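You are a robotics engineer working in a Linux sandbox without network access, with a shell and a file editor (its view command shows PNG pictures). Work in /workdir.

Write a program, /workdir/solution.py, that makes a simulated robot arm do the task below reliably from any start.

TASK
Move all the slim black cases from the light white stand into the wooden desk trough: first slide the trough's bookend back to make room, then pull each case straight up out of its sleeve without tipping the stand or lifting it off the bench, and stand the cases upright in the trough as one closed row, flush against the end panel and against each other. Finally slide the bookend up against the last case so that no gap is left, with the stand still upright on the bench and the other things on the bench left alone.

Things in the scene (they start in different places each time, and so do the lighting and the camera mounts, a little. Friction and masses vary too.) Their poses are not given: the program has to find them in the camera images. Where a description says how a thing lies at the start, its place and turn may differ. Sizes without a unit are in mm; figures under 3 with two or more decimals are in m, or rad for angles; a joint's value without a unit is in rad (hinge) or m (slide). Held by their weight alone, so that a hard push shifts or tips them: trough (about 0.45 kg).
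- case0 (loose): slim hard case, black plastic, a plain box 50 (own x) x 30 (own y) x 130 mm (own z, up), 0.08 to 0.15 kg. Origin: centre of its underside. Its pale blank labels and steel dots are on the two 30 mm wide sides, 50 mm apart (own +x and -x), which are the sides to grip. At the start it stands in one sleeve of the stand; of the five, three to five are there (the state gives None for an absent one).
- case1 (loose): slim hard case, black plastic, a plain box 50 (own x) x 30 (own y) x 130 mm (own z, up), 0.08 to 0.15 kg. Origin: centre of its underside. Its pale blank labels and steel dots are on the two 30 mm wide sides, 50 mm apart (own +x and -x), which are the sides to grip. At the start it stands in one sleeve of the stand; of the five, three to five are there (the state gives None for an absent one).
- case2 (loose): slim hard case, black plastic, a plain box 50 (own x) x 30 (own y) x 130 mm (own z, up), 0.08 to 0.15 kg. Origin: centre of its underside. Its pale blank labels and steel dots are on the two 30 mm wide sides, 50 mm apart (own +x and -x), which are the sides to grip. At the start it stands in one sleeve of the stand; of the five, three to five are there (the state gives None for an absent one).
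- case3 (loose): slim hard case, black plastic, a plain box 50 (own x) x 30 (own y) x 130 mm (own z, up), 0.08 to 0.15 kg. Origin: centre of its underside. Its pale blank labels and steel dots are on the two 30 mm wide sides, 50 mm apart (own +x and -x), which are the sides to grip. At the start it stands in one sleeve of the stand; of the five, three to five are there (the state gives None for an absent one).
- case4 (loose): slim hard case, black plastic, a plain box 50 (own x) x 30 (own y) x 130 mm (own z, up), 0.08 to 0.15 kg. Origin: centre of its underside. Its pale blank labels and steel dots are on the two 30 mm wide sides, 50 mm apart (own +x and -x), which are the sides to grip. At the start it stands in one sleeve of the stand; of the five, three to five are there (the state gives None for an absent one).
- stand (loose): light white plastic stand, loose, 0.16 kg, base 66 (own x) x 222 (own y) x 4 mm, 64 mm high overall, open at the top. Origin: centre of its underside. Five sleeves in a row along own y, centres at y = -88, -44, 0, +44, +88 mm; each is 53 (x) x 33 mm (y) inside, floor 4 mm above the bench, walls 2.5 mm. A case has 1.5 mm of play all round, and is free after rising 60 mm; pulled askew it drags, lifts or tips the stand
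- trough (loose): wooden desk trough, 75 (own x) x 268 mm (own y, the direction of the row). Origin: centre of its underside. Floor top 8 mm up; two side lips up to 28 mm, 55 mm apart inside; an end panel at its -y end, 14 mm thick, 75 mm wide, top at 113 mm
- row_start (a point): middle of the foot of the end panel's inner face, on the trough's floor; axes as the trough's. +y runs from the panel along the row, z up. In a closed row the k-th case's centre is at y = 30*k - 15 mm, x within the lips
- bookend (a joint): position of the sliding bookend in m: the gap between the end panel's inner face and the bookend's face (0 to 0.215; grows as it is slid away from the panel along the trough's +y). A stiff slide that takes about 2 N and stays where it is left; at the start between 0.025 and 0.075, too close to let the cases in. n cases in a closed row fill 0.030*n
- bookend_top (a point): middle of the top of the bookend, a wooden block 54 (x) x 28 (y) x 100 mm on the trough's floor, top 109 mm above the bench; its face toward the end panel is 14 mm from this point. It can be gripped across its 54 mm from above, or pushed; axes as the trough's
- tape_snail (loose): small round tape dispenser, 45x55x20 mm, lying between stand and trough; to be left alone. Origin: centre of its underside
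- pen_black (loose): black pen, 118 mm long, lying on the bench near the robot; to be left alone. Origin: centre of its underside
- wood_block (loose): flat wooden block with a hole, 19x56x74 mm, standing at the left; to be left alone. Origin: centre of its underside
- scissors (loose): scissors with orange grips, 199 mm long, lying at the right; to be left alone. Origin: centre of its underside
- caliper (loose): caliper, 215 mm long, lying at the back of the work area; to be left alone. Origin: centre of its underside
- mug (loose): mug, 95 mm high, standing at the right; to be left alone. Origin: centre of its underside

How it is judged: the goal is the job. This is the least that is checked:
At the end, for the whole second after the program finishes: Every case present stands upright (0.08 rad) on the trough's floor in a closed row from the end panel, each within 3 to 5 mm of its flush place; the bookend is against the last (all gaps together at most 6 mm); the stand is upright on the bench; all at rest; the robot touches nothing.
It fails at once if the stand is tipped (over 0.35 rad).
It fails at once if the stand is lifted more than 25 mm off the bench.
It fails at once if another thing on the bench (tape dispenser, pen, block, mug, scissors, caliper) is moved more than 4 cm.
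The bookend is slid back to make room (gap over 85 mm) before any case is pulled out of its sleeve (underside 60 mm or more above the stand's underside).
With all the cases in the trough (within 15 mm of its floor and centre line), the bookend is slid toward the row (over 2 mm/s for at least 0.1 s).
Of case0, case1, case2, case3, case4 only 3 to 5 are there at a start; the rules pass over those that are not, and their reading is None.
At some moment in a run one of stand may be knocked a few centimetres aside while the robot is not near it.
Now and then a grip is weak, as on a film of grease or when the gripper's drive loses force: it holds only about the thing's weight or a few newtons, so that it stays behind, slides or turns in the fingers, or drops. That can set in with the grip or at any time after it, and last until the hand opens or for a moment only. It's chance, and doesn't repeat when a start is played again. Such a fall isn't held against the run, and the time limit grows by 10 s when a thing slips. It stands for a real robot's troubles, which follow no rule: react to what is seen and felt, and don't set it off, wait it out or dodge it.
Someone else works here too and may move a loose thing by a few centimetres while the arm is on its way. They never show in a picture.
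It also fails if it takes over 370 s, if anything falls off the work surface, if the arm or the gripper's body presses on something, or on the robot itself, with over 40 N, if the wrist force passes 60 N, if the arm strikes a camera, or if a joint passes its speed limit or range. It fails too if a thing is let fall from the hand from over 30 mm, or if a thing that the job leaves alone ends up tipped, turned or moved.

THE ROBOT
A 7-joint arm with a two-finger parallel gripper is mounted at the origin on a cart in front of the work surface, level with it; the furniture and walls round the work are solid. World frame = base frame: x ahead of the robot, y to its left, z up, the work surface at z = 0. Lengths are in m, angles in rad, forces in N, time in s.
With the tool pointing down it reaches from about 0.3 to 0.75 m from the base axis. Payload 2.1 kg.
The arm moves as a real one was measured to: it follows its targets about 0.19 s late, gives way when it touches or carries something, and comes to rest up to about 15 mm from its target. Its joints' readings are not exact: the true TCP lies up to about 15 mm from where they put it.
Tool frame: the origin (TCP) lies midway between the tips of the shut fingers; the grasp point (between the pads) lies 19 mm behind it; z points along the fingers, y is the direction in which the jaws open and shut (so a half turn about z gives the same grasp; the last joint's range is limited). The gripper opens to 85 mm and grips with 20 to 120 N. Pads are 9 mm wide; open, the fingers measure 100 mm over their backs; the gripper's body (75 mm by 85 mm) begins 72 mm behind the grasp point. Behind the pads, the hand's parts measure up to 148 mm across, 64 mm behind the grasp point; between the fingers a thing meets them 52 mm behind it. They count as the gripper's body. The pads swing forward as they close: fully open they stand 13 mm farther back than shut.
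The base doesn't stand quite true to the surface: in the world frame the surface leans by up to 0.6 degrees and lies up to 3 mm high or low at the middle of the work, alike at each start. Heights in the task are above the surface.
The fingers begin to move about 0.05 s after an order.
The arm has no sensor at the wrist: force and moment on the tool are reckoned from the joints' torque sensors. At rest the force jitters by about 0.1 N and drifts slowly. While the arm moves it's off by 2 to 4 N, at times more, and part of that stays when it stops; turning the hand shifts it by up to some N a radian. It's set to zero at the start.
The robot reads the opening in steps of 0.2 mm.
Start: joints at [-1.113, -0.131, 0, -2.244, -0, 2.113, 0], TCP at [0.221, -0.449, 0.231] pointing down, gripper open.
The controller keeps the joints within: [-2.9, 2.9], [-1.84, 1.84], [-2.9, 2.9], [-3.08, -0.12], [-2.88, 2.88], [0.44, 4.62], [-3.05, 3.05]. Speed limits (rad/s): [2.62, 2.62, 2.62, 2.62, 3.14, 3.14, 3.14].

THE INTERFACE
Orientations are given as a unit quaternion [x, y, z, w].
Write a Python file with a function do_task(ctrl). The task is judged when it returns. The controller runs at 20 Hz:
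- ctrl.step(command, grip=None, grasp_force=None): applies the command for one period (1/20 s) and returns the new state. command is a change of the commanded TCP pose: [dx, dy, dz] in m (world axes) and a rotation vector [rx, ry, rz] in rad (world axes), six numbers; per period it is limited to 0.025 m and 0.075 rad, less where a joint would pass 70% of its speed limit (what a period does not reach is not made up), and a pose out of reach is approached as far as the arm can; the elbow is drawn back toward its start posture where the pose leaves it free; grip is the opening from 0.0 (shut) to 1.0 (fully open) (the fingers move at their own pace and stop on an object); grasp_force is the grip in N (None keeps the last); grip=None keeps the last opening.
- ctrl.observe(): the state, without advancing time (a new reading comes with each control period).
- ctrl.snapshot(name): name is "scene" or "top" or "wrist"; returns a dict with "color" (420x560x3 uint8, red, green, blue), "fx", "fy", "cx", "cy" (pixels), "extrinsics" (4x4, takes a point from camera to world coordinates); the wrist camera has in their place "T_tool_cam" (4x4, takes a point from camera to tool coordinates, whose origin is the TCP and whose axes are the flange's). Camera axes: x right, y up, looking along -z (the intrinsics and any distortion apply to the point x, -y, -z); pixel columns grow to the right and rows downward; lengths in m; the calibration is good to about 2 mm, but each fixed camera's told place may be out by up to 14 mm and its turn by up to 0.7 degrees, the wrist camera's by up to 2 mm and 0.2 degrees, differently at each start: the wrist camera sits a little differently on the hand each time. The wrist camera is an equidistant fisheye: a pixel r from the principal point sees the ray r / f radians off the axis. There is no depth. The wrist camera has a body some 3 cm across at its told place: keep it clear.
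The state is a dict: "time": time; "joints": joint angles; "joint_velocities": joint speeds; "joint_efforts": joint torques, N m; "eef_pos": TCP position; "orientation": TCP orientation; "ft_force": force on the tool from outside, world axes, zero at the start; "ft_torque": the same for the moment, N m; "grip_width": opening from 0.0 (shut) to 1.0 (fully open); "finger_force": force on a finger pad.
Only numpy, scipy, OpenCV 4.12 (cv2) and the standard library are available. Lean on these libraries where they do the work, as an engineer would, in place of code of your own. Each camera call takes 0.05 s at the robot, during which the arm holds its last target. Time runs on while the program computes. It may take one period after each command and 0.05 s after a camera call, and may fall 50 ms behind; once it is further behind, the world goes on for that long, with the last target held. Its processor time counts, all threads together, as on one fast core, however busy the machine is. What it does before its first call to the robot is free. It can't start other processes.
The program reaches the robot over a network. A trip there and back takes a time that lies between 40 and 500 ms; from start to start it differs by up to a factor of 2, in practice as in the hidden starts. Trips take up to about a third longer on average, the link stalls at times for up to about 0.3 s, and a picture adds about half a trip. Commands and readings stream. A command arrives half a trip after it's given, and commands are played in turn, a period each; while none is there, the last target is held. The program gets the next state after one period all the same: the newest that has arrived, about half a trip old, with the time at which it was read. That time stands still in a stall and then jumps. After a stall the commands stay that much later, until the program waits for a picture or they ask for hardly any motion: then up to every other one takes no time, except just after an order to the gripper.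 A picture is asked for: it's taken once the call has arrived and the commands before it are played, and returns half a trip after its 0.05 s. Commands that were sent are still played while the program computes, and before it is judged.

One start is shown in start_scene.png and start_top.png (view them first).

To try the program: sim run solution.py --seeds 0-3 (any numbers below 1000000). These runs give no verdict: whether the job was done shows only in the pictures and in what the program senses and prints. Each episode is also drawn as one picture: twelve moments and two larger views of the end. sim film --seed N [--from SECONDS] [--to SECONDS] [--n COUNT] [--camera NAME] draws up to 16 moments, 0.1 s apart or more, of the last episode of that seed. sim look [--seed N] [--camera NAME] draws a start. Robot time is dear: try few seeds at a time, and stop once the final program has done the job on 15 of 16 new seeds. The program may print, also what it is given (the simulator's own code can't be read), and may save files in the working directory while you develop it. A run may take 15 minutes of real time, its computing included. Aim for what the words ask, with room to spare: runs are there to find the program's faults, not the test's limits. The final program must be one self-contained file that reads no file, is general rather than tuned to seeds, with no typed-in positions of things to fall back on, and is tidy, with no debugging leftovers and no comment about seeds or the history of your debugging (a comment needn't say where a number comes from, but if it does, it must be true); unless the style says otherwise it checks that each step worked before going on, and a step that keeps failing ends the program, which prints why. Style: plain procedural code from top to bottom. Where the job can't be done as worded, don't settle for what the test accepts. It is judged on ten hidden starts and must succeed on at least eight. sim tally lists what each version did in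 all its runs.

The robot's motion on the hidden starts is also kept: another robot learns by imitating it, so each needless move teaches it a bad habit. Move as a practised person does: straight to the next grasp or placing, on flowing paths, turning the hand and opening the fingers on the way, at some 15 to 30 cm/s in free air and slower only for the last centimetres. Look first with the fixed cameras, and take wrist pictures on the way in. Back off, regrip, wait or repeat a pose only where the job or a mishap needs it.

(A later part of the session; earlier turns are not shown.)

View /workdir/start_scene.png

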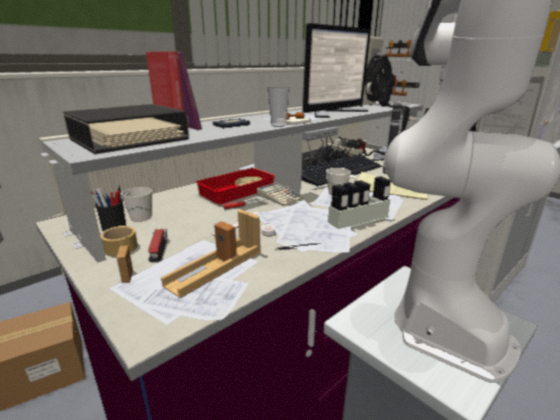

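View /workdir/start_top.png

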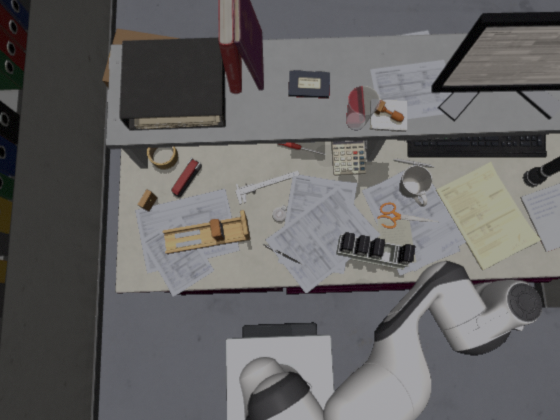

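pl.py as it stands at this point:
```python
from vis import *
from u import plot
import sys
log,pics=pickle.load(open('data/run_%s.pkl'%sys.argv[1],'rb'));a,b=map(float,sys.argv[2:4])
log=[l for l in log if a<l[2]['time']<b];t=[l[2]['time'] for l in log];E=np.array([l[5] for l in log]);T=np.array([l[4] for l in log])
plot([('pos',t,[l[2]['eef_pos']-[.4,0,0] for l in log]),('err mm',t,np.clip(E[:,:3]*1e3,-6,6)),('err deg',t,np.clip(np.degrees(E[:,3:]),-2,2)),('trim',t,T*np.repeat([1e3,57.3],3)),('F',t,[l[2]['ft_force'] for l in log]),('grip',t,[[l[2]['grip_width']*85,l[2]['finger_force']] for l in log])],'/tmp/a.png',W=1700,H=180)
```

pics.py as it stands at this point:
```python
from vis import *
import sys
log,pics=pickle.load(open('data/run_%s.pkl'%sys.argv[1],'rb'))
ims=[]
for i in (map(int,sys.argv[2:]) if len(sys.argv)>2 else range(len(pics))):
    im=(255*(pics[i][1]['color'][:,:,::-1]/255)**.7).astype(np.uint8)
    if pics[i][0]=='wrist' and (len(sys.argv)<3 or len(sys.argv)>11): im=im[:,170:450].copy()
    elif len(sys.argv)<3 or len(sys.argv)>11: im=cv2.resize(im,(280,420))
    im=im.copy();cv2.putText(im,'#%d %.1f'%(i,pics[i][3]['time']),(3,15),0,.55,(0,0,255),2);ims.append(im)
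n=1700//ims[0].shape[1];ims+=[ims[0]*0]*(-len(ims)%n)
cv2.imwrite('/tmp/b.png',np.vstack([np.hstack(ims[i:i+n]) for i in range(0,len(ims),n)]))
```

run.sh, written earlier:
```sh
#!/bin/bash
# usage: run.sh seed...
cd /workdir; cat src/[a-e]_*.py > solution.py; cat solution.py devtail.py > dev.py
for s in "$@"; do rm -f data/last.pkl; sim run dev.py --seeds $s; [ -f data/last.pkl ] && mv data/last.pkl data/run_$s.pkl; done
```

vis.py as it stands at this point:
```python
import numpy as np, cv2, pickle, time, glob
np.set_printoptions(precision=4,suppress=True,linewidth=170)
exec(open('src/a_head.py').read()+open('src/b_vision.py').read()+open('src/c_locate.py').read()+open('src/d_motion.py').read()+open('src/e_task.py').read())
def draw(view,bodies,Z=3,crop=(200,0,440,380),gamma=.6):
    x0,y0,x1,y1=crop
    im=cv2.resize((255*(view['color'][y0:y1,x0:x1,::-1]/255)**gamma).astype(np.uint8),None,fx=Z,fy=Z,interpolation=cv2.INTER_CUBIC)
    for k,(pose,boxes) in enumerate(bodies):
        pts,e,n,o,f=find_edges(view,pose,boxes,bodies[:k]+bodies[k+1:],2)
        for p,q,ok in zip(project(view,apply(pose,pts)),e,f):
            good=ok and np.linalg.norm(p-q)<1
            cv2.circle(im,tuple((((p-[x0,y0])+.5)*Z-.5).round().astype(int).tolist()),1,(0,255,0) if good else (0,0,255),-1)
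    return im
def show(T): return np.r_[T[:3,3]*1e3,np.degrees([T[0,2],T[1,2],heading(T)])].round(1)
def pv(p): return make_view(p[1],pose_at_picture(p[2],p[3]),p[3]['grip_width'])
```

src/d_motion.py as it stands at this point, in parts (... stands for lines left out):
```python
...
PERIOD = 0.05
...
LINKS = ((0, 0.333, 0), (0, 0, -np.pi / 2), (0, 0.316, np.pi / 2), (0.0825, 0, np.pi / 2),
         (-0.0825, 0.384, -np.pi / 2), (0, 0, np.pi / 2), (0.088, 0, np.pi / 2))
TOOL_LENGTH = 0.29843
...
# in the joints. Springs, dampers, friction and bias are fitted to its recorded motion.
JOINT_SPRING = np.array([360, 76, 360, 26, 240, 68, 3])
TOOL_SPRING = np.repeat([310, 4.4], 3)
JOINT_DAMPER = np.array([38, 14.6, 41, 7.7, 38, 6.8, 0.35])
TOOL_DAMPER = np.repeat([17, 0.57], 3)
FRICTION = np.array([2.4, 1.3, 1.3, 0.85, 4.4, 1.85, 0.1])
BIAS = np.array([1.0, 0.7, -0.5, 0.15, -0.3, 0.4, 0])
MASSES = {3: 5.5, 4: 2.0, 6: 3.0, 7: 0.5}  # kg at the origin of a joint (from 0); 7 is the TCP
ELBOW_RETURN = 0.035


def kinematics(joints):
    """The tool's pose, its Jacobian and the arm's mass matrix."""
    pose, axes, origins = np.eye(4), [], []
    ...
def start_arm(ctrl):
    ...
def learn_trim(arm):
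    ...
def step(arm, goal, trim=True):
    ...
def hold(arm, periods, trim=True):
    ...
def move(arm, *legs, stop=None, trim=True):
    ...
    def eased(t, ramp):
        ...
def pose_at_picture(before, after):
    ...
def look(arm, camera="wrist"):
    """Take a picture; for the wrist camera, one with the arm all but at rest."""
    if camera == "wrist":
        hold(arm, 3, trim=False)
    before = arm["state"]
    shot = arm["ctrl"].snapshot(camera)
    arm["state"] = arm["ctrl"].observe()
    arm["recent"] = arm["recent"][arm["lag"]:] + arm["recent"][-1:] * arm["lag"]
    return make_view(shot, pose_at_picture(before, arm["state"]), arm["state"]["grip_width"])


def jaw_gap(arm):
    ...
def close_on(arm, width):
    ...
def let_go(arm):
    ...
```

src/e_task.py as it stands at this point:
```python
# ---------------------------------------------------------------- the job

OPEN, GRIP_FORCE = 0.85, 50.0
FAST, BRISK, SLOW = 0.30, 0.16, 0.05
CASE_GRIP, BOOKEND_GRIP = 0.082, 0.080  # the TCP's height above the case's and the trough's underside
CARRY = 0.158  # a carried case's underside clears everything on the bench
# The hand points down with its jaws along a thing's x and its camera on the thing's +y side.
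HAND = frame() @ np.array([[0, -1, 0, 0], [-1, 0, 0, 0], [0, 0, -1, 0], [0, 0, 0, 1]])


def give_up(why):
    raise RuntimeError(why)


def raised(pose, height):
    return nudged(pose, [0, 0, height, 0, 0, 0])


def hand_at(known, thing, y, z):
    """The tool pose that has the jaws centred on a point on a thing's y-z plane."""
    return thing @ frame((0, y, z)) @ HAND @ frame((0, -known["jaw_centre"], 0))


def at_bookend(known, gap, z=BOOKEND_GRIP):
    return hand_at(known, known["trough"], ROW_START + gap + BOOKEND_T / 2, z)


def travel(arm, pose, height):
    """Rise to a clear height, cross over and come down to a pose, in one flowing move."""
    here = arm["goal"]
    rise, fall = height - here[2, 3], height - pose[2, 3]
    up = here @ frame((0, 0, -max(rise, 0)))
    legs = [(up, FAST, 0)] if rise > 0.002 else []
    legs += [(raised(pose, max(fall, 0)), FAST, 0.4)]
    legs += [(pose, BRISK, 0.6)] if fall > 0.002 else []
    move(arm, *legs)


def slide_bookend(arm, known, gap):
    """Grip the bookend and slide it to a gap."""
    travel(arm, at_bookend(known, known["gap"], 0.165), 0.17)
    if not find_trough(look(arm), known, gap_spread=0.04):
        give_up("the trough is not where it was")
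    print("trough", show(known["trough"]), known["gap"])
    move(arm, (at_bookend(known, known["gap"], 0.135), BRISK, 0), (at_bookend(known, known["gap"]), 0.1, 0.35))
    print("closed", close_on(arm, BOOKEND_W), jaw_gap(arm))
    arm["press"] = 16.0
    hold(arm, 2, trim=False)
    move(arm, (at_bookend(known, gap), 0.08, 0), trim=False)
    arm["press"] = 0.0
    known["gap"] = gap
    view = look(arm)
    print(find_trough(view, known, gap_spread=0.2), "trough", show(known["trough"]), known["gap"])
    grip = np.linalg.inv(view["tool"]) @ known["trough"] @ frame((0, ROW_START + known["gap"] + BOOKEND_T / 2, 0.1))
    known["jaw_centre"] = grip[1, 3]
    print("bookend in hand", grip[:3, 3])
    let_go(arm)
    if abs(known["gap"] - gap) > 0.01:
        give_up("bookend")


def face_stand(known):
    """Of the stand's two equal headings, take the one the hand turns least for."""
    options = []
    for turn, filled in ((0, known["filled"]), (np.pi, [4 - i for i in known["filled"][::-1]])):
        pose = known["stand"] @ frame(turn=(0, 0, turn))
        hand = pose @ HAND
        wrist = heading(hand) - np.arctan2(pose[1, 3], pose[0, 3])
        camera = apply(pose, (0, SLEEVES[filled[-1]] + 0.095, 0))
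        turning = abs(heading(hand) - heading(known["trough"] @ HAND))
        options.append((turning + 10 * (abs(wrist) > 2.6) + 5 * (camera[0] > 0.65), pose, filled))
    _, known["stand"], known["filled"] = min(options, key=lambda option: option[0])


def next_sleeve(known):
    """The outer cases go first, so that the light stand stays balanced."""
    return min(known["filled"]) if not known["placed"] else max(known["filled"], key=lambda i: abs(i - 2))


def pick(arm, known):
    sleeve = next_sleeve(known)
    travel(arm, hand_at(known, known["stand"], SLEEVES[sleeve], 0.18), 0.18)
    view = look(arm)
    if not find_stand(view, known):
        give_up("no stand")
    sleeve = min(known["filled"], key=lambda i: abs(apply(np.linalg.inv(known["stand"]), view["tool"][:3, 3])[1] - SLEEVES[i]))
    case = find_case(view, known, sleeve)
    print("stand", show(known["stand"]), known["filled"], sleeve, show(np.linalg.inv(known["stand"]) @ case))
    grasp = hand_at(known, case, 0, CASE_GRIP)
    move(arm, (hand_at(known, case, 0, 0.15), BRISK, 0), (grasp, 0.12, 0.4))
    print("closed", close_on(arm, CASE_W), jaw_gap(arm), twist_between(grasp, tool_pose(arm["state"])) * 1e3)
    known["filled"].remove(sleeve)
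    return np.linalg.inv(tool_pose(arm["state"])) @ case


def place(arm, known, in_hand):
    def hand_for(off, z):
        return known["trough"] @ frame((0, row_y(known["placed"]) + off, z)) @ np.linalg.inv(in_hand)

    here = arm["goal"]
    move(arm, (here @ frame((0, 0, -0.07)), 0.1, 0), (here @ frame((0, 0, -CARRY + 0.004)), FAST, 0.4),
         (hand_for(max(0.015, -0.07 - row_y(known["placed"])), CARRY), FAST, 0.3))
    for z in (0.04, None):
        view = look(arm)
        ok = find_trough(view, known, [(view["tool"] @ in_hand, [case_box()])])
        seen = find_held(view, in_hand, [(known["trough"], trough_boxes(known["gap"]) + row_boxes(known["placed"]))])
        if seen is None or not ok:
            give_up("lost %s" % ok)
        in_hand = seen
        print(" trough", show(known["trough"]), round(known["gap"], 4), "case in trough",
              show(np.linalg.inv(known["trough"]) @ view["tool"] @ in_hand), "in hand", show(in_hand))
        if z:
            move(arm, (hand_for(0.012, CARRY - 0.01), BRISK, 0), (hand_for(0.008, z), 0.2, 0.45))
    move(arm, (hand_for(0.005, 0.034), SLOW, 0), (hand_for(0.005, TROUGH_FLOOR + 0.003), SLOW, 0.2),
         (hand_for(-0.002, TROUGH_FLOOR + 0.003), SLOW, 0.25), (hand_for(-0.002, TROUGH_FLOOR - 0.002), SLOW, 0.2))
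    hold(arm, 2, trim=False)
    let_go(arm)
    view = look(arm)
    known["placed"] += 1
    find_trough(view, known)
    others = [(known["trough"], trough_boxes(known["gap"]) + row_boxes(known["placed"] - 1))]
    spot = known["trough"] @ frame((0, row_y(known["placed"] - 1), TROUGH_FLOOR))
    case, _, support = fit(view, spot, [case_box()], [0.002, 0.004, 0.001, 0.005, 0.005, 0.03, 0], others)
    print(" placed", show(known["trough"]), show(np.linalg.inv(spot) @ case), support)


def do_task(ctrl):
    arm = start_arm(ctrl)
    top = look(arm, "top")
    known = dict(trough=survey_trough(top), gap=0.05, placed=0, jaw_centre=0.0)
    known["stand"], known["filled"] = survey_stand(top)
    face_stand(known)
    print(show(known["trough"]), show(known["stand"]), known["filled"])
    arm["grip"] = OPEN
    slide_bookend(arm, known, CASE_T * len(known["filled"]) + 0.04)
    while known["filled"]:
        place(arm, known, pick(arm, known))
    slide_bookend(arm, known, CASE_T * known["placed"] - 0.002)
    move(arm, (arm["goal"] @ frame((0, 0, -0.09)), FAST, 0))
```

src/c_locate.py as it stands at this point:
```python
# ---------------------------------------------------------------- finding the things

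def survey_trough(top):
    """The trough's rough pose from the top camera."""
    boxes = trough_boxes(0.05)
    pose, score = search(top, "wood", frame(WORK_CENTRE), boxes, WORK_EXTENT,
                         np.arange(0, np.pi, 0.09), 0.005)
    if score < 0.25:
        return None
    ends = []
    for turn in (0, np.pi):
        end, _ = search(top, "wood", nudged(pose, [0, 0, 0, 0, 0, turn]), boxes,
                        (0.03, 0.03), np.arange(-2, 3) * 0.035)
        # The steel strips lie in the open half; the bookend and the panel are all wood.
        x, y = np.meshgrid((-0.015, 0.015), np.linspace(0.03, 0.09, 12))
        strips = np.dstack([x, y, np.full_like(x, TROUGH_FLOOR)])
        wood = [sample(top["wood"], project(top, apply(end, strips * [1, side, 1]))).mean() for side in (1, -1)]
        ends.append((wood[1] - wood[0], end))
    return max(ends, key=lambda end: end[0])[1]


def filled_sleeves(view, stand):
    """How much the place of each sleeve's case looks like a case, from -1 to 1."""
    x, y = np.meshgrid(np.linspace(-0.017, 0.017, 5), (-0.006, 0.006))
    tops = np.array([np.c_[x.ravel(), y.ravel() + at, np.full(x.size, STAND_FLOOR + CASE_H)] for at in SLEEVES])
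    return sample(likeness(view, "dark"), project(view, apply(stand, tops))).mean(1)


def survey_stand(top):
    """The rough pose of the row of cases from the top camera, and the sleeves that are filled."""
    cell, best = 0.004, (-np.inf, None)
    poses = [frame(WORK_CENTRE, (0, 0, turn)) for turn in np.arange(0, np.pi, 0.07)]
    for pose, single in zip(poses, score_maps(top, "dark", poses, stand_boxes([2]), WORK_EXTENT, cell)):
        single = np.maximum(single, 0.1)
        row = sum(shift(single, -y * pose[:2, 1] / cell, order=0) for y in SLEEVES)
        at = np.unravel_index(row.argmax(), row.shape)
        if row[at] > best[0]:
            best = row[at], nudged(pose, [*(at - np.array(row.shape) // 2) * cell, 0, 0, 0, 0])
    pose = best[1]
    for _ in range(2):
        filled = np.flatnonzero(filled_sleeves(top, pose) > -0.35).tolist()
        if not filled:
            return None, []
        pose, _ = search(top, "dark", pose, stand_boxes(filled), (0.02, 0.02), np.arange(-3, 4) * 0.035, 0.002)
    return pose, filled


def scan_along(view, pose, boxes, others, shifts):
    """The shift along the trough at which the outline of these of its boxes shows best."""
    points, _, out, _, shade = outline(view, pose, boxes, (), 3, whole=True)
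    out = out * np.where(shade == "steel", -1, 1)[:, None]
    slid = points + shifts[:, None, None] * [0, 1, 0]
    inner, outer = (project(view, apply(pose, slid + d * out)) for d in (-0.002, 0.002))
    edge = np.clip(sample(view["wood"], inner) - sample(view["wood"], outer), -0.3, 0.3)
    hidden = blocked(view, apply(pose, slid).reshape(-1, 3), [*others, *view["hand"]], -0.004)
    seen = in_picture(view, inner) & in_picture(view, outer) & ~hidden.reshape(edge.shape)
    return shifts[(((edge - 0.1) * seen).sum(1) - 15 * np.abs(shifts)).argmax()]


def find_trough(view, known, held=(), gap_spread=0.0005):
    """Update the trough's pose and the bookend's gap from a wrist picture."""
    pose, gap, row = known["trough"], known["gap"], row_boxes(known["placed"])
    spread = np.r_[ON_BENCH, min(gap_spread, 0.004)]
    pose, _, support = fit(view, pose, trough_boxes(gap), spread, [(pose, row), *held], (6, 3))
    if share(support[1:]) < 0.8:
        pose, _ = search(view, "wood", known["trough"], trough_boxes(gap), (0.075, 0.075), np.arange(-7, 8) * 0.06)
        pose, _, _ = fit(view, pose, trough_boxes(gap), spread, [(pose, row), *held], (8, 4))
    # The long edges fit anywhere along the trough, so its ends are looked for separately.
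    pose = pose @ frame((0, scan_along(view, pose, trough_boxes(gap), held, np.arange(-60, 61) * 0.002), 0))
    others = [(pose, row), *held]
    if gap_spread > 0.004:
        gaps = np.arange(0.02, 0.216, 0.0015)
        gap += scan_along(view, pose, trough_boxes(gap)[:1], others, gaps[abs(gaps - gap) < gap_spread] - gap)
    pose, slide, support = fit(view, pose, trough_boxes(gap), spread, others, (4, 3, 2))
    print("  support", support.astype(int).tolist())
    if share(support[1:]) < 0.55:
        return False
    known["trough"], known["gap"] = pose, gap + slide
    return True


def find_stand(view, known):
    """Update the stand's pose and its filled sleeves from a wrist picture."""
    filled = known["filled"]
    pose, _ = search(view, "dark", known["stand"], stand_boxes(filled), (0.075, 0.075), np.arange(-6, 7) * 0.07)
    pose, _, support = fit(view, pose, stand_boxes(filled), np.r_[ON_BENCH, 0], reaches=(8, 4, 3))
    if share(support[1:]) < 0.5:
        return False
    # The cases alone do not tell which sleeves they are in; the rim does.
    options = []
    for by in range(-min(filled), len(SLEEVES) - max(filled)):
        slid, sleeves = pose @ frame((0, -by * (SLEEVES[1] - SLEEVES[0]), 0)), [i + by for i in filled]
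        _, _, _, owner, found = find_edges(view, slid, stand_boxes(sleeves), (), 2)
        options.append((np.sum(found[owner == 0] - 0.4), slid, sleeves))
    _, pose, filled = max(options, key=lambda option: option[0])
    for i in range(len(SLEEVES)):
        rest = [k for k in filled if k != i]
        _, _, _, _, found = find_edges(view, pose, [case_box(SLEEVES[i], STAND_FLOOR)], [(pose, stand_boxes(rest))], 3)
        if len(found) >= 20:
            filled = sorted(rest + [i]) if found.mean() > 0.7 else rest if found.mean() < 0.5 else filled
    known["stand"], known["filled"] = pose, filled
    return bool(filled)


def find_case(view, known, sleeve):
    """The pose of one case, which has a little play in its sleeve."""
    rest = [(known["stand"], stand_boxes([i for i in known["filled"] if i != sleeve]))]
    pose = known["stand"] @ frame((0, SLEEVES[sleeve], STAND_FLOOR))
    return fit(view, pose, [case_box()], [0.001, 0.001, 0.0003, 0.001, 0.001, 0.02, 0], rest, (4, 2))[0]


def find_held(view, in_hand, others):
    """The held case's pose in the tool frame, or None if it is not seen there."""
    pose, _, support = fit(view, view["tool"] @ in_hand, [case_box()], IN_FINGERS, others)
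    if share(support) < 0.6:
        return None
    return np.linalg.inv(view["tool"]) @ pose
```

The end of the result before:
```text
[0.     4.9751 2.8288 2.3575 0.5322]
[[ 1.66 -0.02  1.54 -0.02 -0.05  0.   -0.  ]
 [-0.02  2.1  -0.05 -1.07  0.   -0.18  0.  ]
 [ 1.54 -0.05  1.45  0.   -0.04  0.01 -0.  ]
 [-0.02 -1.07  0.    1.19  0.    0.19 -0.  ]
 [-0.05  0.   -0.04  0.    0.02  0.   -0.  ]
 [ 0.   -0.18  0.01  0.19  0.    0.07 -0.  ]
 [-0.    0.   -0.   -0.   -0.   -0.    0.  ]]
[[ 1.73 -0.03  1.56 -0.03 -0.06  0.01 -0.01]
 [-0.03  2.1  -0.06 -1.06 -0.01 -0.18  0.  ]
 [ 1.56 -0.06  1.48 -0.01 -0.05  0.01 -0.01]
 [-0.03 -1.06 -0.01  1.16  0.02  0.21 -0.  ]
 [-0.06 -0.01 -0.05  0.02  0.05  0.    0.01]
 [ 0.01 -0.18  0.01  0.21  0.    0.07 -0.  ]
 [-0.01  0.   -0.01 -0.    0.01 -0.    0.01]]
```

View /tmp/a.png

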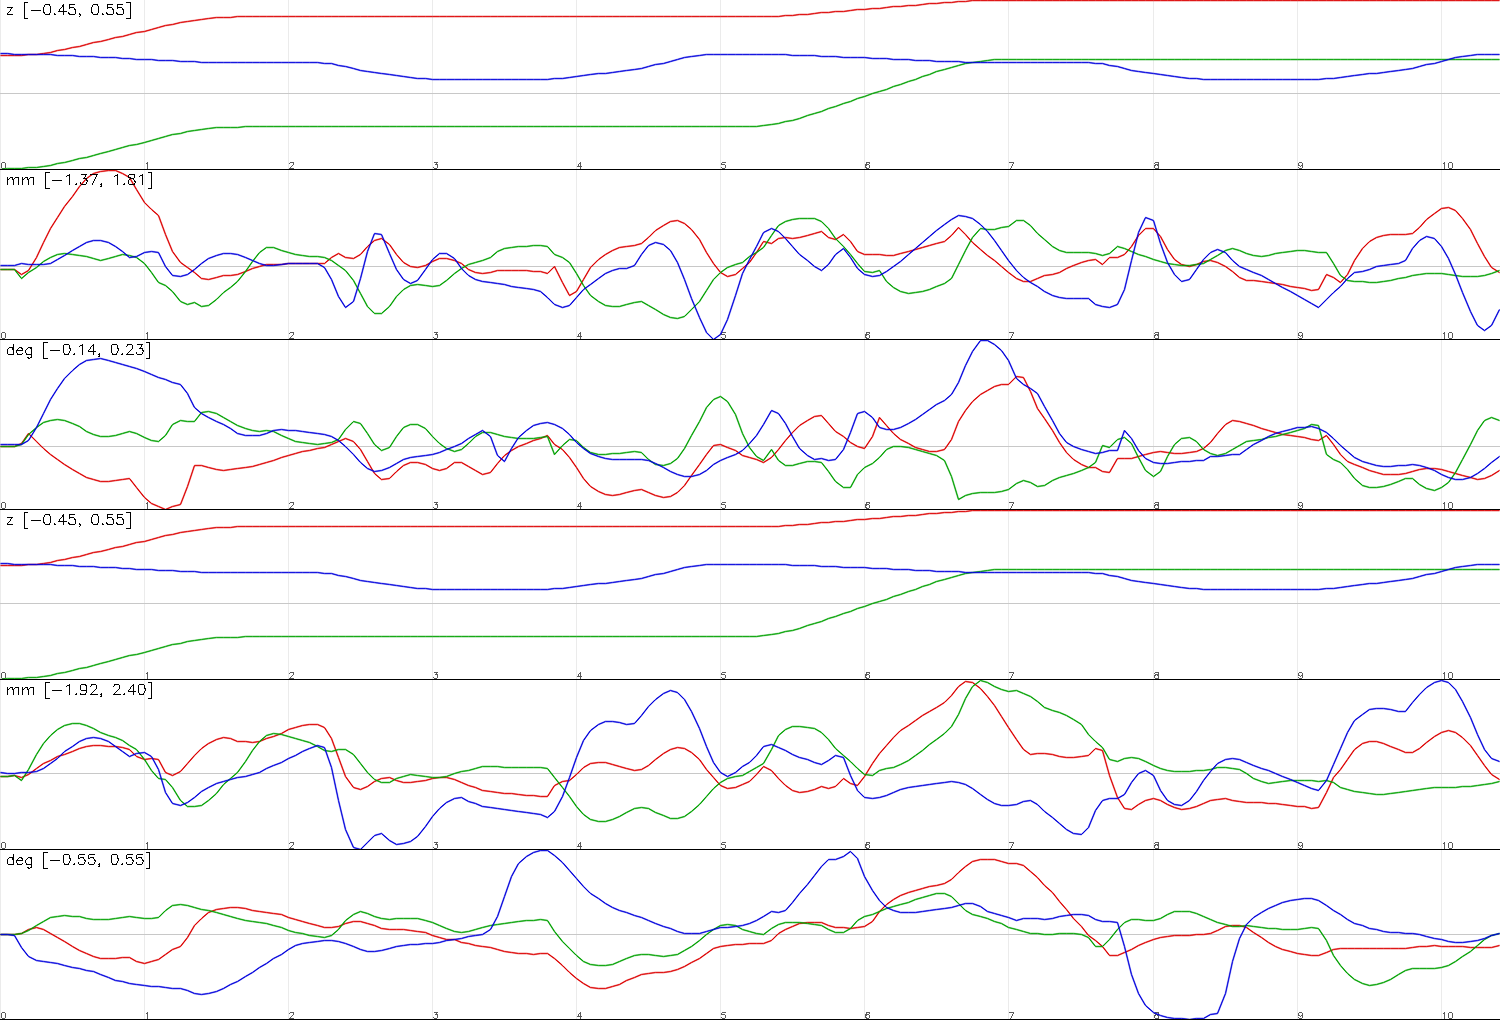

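```bash
cd /workdir; python3 - <<'E'
s=open('src/d_motion.py').read()
s=s.replace("{3: 5.5, 4: 2.0, 6: 3.0, 7: 0.5}","{3: 5.0, 4: 2.8, 6: 2.4, 7: 0.5}")
s=s.replace('''    arm["recent"] = arm["recent"][arm["lag"]:]''','''    if camera == "wrist":
        arm["trips"].append((arm["state"]["time"] - before["time"] - PERIOD) / 1.5)
        arm["lag"] = int(np.clip(round((np.median(arm["trips"]) + 0.13) / PERIOD), 4, 18))
    arm["recent"] = arm["recent"][arm["lag"]:]''').replace("lag=7,","lag=7, trips=[],").replace("hold(arm, 3, trim=False)","hold(arm, 2, trim=False)")
open('src/d_motion.py','w').write(s)
s=open('src/c_locate.py').read()
a=s.index("    for i in range(len(SLEEVES)):\n        rest");b=s.index('    known["stand"], known["filled"] = pose')
s=s[:a]+'''    # A sleeve in view holds a case if a dark top with a pale seam shows above it.
    for i, dark in enumerate(filled_sleeves(view, pose)):
        seam = case_box(SLEEVES[i], STAND_FLOOR)
        found = find_edges(view, pose, [dict(seam, shade=None, lines=seam["lines"][:1])], (), 4)[-1]
        if len(found) >= 8:
            filled = sorted({*filled, i} if dark > -0.3 and found.mean() > 0.6 else {*filled} - {i})
'''+s[b:]
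s=s.replace('    print("  support", support.astype(int).tolist())\n','')
open('src/c_locate.py','w').write(s)
s=open('src/e_task.py').read()
s=s.replace("CARRY = 0.158","CARRY = 0.18").replace("CARRY - 0.01), BRISK, 0)","0.15), BRISK, 0)")
s=s.replace('''    move(arm, (here @ frame((0, 0, -0.07)), 0.1, 0), (here @ frame((0, 0, -CARRY + 0.004)), FAST, 0.4),
         (hand_for(max(0.015, -0.07 - row_y(known["placed"])), CARRY), FAST, 0.3))
''','''    if not move(arm, (here @ frame((0, 0, -0.07)), 0.1, 0), (here @ frame((0, 0, -CARRY + 0.004)), FAST, 0.45),
         (hand_for(max(0.015, -0.07 - row_y(known["placed"])), CARRY), FAST, 0.35), stop=lambda: jaw_gap(arm) < 0.044):
        hold(arm, 20); look(arm); look(arm, "top"); look(arm, "scene")
        give_up("slipped")
''')
s=s.replace('''(hand_for(-0.002, TROUGH_FLOOR + 0.003), SLOW, 0.25), (hand_for(-0.002, TROUGH_FLOOR - 0.002), SLOW, 0.2))''','''(hand_for(-0.0015, TROUGH_FLOOR + 0.003), SLOW, 0.25), (hand_for(-0.0015, TROUGH_FLOOR - 0.004), SLOW, 0.25))''')
open('src/e_task.py','w').write(s)
E
./run.sh 0 1 2;  python3 pl.py 1 0 30; python3 pics.py 1
```

View /tmp/a.png

View /tmp/b.png

```text
seed 0: ran (50.11 s, 1.66 s of it while the program computed)
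  peaks (forces smoothed over 0.04 s; joint_speed as a share of its limit): {'wrist_N': 15.54, 'joint_speed': 0.44}; upsets: ['stand knocked at 48.3 s']
  printed:
    0.0 #0 [ 513.  -217.     0.     0.     0.   -22.2] [546.  158.    0.    0.    0.   68.2] [1, 2, 3]
    2.3 #1 trough [ 489.  -284.9    6.4   -0.5    0.6  -20.8] 0.06179495160018907
    4.4 #1 closed True 0.05296774004683841
    5.8 #2 True trough [ 493.4 -284.6    7.2   -0.6    1.4  -20. ] 0.12670215115427327
    5.8 #2 bookend in hand [ 0.0005 -0.0017 -0.02  ]
    9.0 #3 stand [545.7 157.9   4.1  -0.5   0.2  68.6] [1, 2, 3] 1 [ -0.  -44.    4.    0.   -0.   -0.1]
    10.7 #3 closed True 0.04926217798594849 [-0.6618 -0.2392 -0.195   2.0167  0.283  -0.5495]
    14.2 #4  trough [ 490.1 -288.1    8.3   -0.4    1.6  -20.2] 0.1269 case in trough [  0.1 -68.  177.5  -0.    0.1   0.1] in hand [  0.1  -1.9  81.6  -0.6  -0.1 -90. ]
    15.7 #5  trough [ 488.7 -285.6    5.9   -0.3    1.6  -20.1] 0.1269 case in trough [  0.6 -98.9  40.3  -0.1   0.1   0.1] in hand [  0.1  -1.9  81.7  -0.5  -0.1 -90. ]
    17.8 #6  placed [ 486.2 -290.5    5.5   -0.2    1.7  -20.1] [ 0.4 -0.2 -0.1  0.1  0.1 -0.3] [[ 28. 105.]]
    21.2 #7 stand [547.7 160.7   5.9  -1.    0.3  68.6] [2, 3] 3 [-0.1 44.1  4.   0.  -0.  -0. ]
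    23.0 #7 closed True 0.04926217798594849 [-0.569  -0.6441  0.261   0.7924  0.0229 -0.8154]
    26.7 #8  trough [ 490.3 -289.8    7.7   -0.2    1.7  -20.5] 0.1268 case in trough [ -6.  -62.5 180.3   0.4   0.2   0.1] in hand [ -1.6  -1.6  82.3  -0.2  -0.1 -90. ]
    28.4 #9  trough [ 489.5 -286.7    5.3   -0.3    1.6  -20.1] 0.1269 case in trough [  0.3 -69.6  41.3   0.1  -0.1  -0.4] in hand [ -1.5  -1.8  82.7   0.   -0.1 -90. ]
    30.6 #10  placed [ 488.7 -286.2    6.3   -0.3    1.4  -20.1] [ 0.2  0.3  0.   0.1 -0.2 -0.3] [[ 78. 102.]]
    33.9 #11 stand [547.6 158.6   4.8  -1.1   0.4  68.6] [2] 2 [-0.   0.1  4.   0.  -0.   0. ]
    35.8 #11 closed True 0.048826229508196727 [-0.201   0.1517  0.7291  2.53    0.1018 -0.719 ]
    39.3 #12  trough [ 491.1 -289.7    8.3   -0.4    1.5  -20.2] 0.127 case in trough [ -4.6 -26.6 178.3   0.3  -0.2  -0. ] in hand [ -1.9  -1.3  81.   -0.1  -0.1 -90. ]
    40.8 #13  trough [ 490.4 -286.9    6.6   -0.4    1.5  -20.2] 0.1271 case in trough [ -0.  -39.1  38.3   0.   -0.2   0.1] in hand [ -1.8  -1.7  81.8   0.2  -0.1 -90. ]
    42.8 #14  placed [ 489.8 -286.6    6.6   -0.4    1.3  -20.1] [ 0.7  0.   0.1 -0.   0.   0.2] [[ 81. 102.]]
    44.3 #15 trough [ 491.2 -289.6    7.    -0.4    1.6  -20.3] 0.12679351950293344
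    46.2 #15 closed True 0.0520958430913349
    47.1 #16 True trough [ 491.9 -285.1    7.3   -0.5    1.   -20.1] 0.09008848910368474
    47.1 #16 bookend in hand [-0.0041 -0.0018 -0.0201]
seed 0 drawn, picture: /workdir/pics/film_7_0.png
1 run
seed 1: ran (62.08 s, 2.27 s of it while the program computed)
  peaks (forces smoothed over 0.04 s; joint_speed as a share of its limit): {'wrist_N': 16.17, 'joint_speed': 0.28}; upsets: ['stand knocked at 39.9 s']
  printed:
    0.0 #0 [468.  219.    0.    0.    0.   20.6] [ 424. -168.    0.    0.    0.    0.] [0, 1, 3, 4]
    3.5 #1 trough [485.9 202.4   3.4  -0.7   0.   22. ] 0.032568412016702714
    5.6 #1 closed True 0.05187786885245902
    7.8 #2 True trough [490.  198.5   5.1  -1.2   0.4  22.3] 0.1601744229228055
    7.8 #2 bookend in hand [-0.0001  0.0002 -0.021 ]
    11.4 #3 stand [ 437.7 -194.2    5.1   -0.1    0.6    2.6] [0, 1, 3, 4] 1 [ -0.1 -43.8   4.    0.   -0.   -0.3]
    13.4 #3 closed True 0.048826229508196727 [-0.5945  0.1787 -0.6792 -0.0083 -3.8887 -1.1878]
    16.5 #4  trough [486.3 202.6   4.8  -1.1   0.3  22.3] 0.16 case in trough [  0.7 -73.6 180.    0.1   0.6  -0.1] in hand [ -0.2   0.2  80.1  -0.5  -0.2 -90.1]
    18.1 #5  trough [483.3 204.3   3.4  -0.9   0.4  22.4] 0.16 case in trough [   0.4 -100.1   38.1   -0.3    0.1   -0.1] in hand [ -0.2   0.2  80.1  -0.5  -0.1 -90.1]
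    20.2 #6  placed [482.2 204.3   3.9  -0.9   0.4  22.5] [ 0.7  0.1 -0.2 -0.1  0.   0.1] [[106. 128.]]
    23.2 #7 stand [ 437.2 -195.4    4.3   -0.3    0.9    2.6] [0, 3, 4] 0 [ -0.  -87.8   4.    0.   -0.    0. ]
    25.1 #7 closed True 0.048826229508196727 [ 0.5308  0.8532  0.8578  1.2916 -2.5114 -0.6641]
    28.4 #8  trough [487.3 203.2   4.5  -1.1   0.1  22.3] 0.1599 case in trough [ -2.6 -54.4 181.4   0.4   0.6   0.1] in hand [ -0.1   0.5  80.9  -0.5  -0.1 -90. ]
    30.0 #9  trough [487.2 196.5   4.1  -1.2   0.1  22.5] 0.16 case in trough [  1.7 -61.4  39.2   0.1  -0.1  -0.1] in hand [ -0.1   0.5  81.   -0.4  -0.1 -90. ]
    32.1 #10  placed [485.9 198.    3.9  -1.2   0.3  22.7] [0.7 0.8 0.4 0.2 0.  0. ] [[ 82. 103.]]
    34.6 #11 stand [ 442.7 -193.4    6.6   -0.3    0.9    2.2] [3, 4] 4 [-0.1 88.   4.  -0.  -0.   0.3]
    36.4 #11 closed True 0.048826229508196727 [ 0.1221  0.0811 -1.0646  0.211  -0.0502 -0.3125]
    39.2 #12  trough [490.5 199.3   5.7  -1.3   0.3  22.6] 0.16 case in trough [ -0.8 -25.7 177.    0.2  -0.3   0. ] in hand [ -1.7  -0.4  80.9   0.2   0.1 -90. ]
    41.0 #13  trough [488.1 198.3   4.5  -1.2  -0.1  22.7] 0.1598 case in trough [  1.3 -36.7  39.1  -0.2   0.6  -0.1] in hand [ -1.9  -0.4  80.3   0.1   0.2 -89.9]
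    43.0 #14  placed [490.  190.9   4.9  -1.2  -0.2  22.9] [ 0.6 -1.   0.2  0.2 -0.   0.7] [[ 37. 104.]]
    45.7 #15 stand [ 439.1 -243.7    7.4   -0.5    0.9    2.6] [4] 4 [ 0.  88.1  4.  -0.  -0.  -0.3]
    47.6 #15 closed True 0.048826229508196727 [ 0.2848  0.7312 -0.6252  1.3497 -0.1706 -0.3491]
    50.6 #16  trough [491.6 196.5   5.2  -1.2  -0.2  22.8] 0.1598 case in trough [ -2.7  -2.  178.4   0.2  -0.    0. ] in hand [ -0.8   0.2  81.4   0.1  -0.  -90. ]
    52.3 #17  trough [489.  198.3   4.7  -1.2  -0.2  22.8] 0.1598 case in trough [  0.2 -10.5  38.4  -0.    0.3  -0.1] in hand [ -0.8   0.2  80.8  -0.1   0.  -89.9]
    54.4 #18  placed [490.9 191.3   5.2  -1.2  -0.1  22.9] [-0.1  0.6  0.2  0.2 -0.   1. ] [[ 33. 105.]]
    56.0 #19 trough [494.7 190.5   5.9  -1.3   0.4  22.7] 0.15945553835001697
    58.0 #19 closed True 0.05187786885245902
    59.0 #20 True trough [490.8 195.7   5.6  -1.5   0.7  22.6] 0.11970871081411054
    59.0 #20 bookend in hand [-0.003   0.0004 -0.0203]
seed 1 drawn, picture: /workdir/pics/film_8_1.png
1 run
seed 2: ran (22.86 s, 0.84 s of it while the program computed)
  peaks (forces smoothed over 0.04 s; joint_speed as a share of its limit): {'wrist_N': 13.69, 'joint_speed': 0.43}; upsets: ['trough was moved 19 mm at 2.1 s']
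  printed:
    0.0 #0 [ 413.  -176.     0.     0.     0.   -18.1] [492.  134.    0.    0.    0.   34.1] [0, 1, 4]
    2.2 #1 trough [ 424.8 -195.6    4.3   -0.6    1.   -17.6] 0.06975134188047898
    4.3 #1 closed True 0.05187786885245902
    5.6 #2 True trough [ 428.2 -195.5    5.6   -1.     1.4  -17.1] 0.1249803760597072
    5.6 #2 bookend in hand [-0.001  -0.0013 -0.0215]
    8.5 #3 stand [489.3 126.5   1.8  -0.5   0.2  36.1] [0, 1, 3, 4] 0 [ -0.  -88.    4.1  -0.   -0.    0. ]
    10.5 #3 closed True 0.04926217798594849 [-0.7869  0.1601 -0.4536  3.1904  0.2623 -1.8042]
    13.5 #4  trough [ 426.8 -198.2    7.4   -0.9    1.7  -17.3] 0.1251 case in trough [ -3.1 -67.5 176.5   0.3  -0.2   0.2] in hand [ -0.4  -1.5  80.2  -0.6  -0.1 -90.1]
    15.2 #5  trough [ 425.2 -195.5    4.9   -0.6    1.7  -17.2] 0.1252 case in trough [  2.5 -98.7  40.9  -0.4  -0.1  -0.2] in hand [ -0.5  -1.6  80.1  -0.6  -0.1 -90.1]
    17.4 #6  placed [ 422.  -201.     3.9   -0.4    1.9  -17.1] [-0.1 -0.6 -0.4  0.1  0.1 -0.8] [[ 46. 103.]]
    Traceback (most recent call last):
      File "/workdir/dev.py", line 776, in do_task
        try: _task(_C(ctrl))
             ~~~~~^^^^^^^^^^
      File "/workdir/dev.py", line 756, in do_task
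        place(arm, known, pick(arm, known))
                          ~~~~^^^^^^^^^^^^
      File "/workdir/dev.py", line 702, in pick
        give_up("no stand")
        ~~~~~~~^^^^^^^^^^^^
      File "/workdir/dev.py", line 629, in give_up
        raise RuntimeError(why)
    RuntimeError: no stand
seed 2 drawn, picture: /workdir/pics/film_9_2.png
1 run
```

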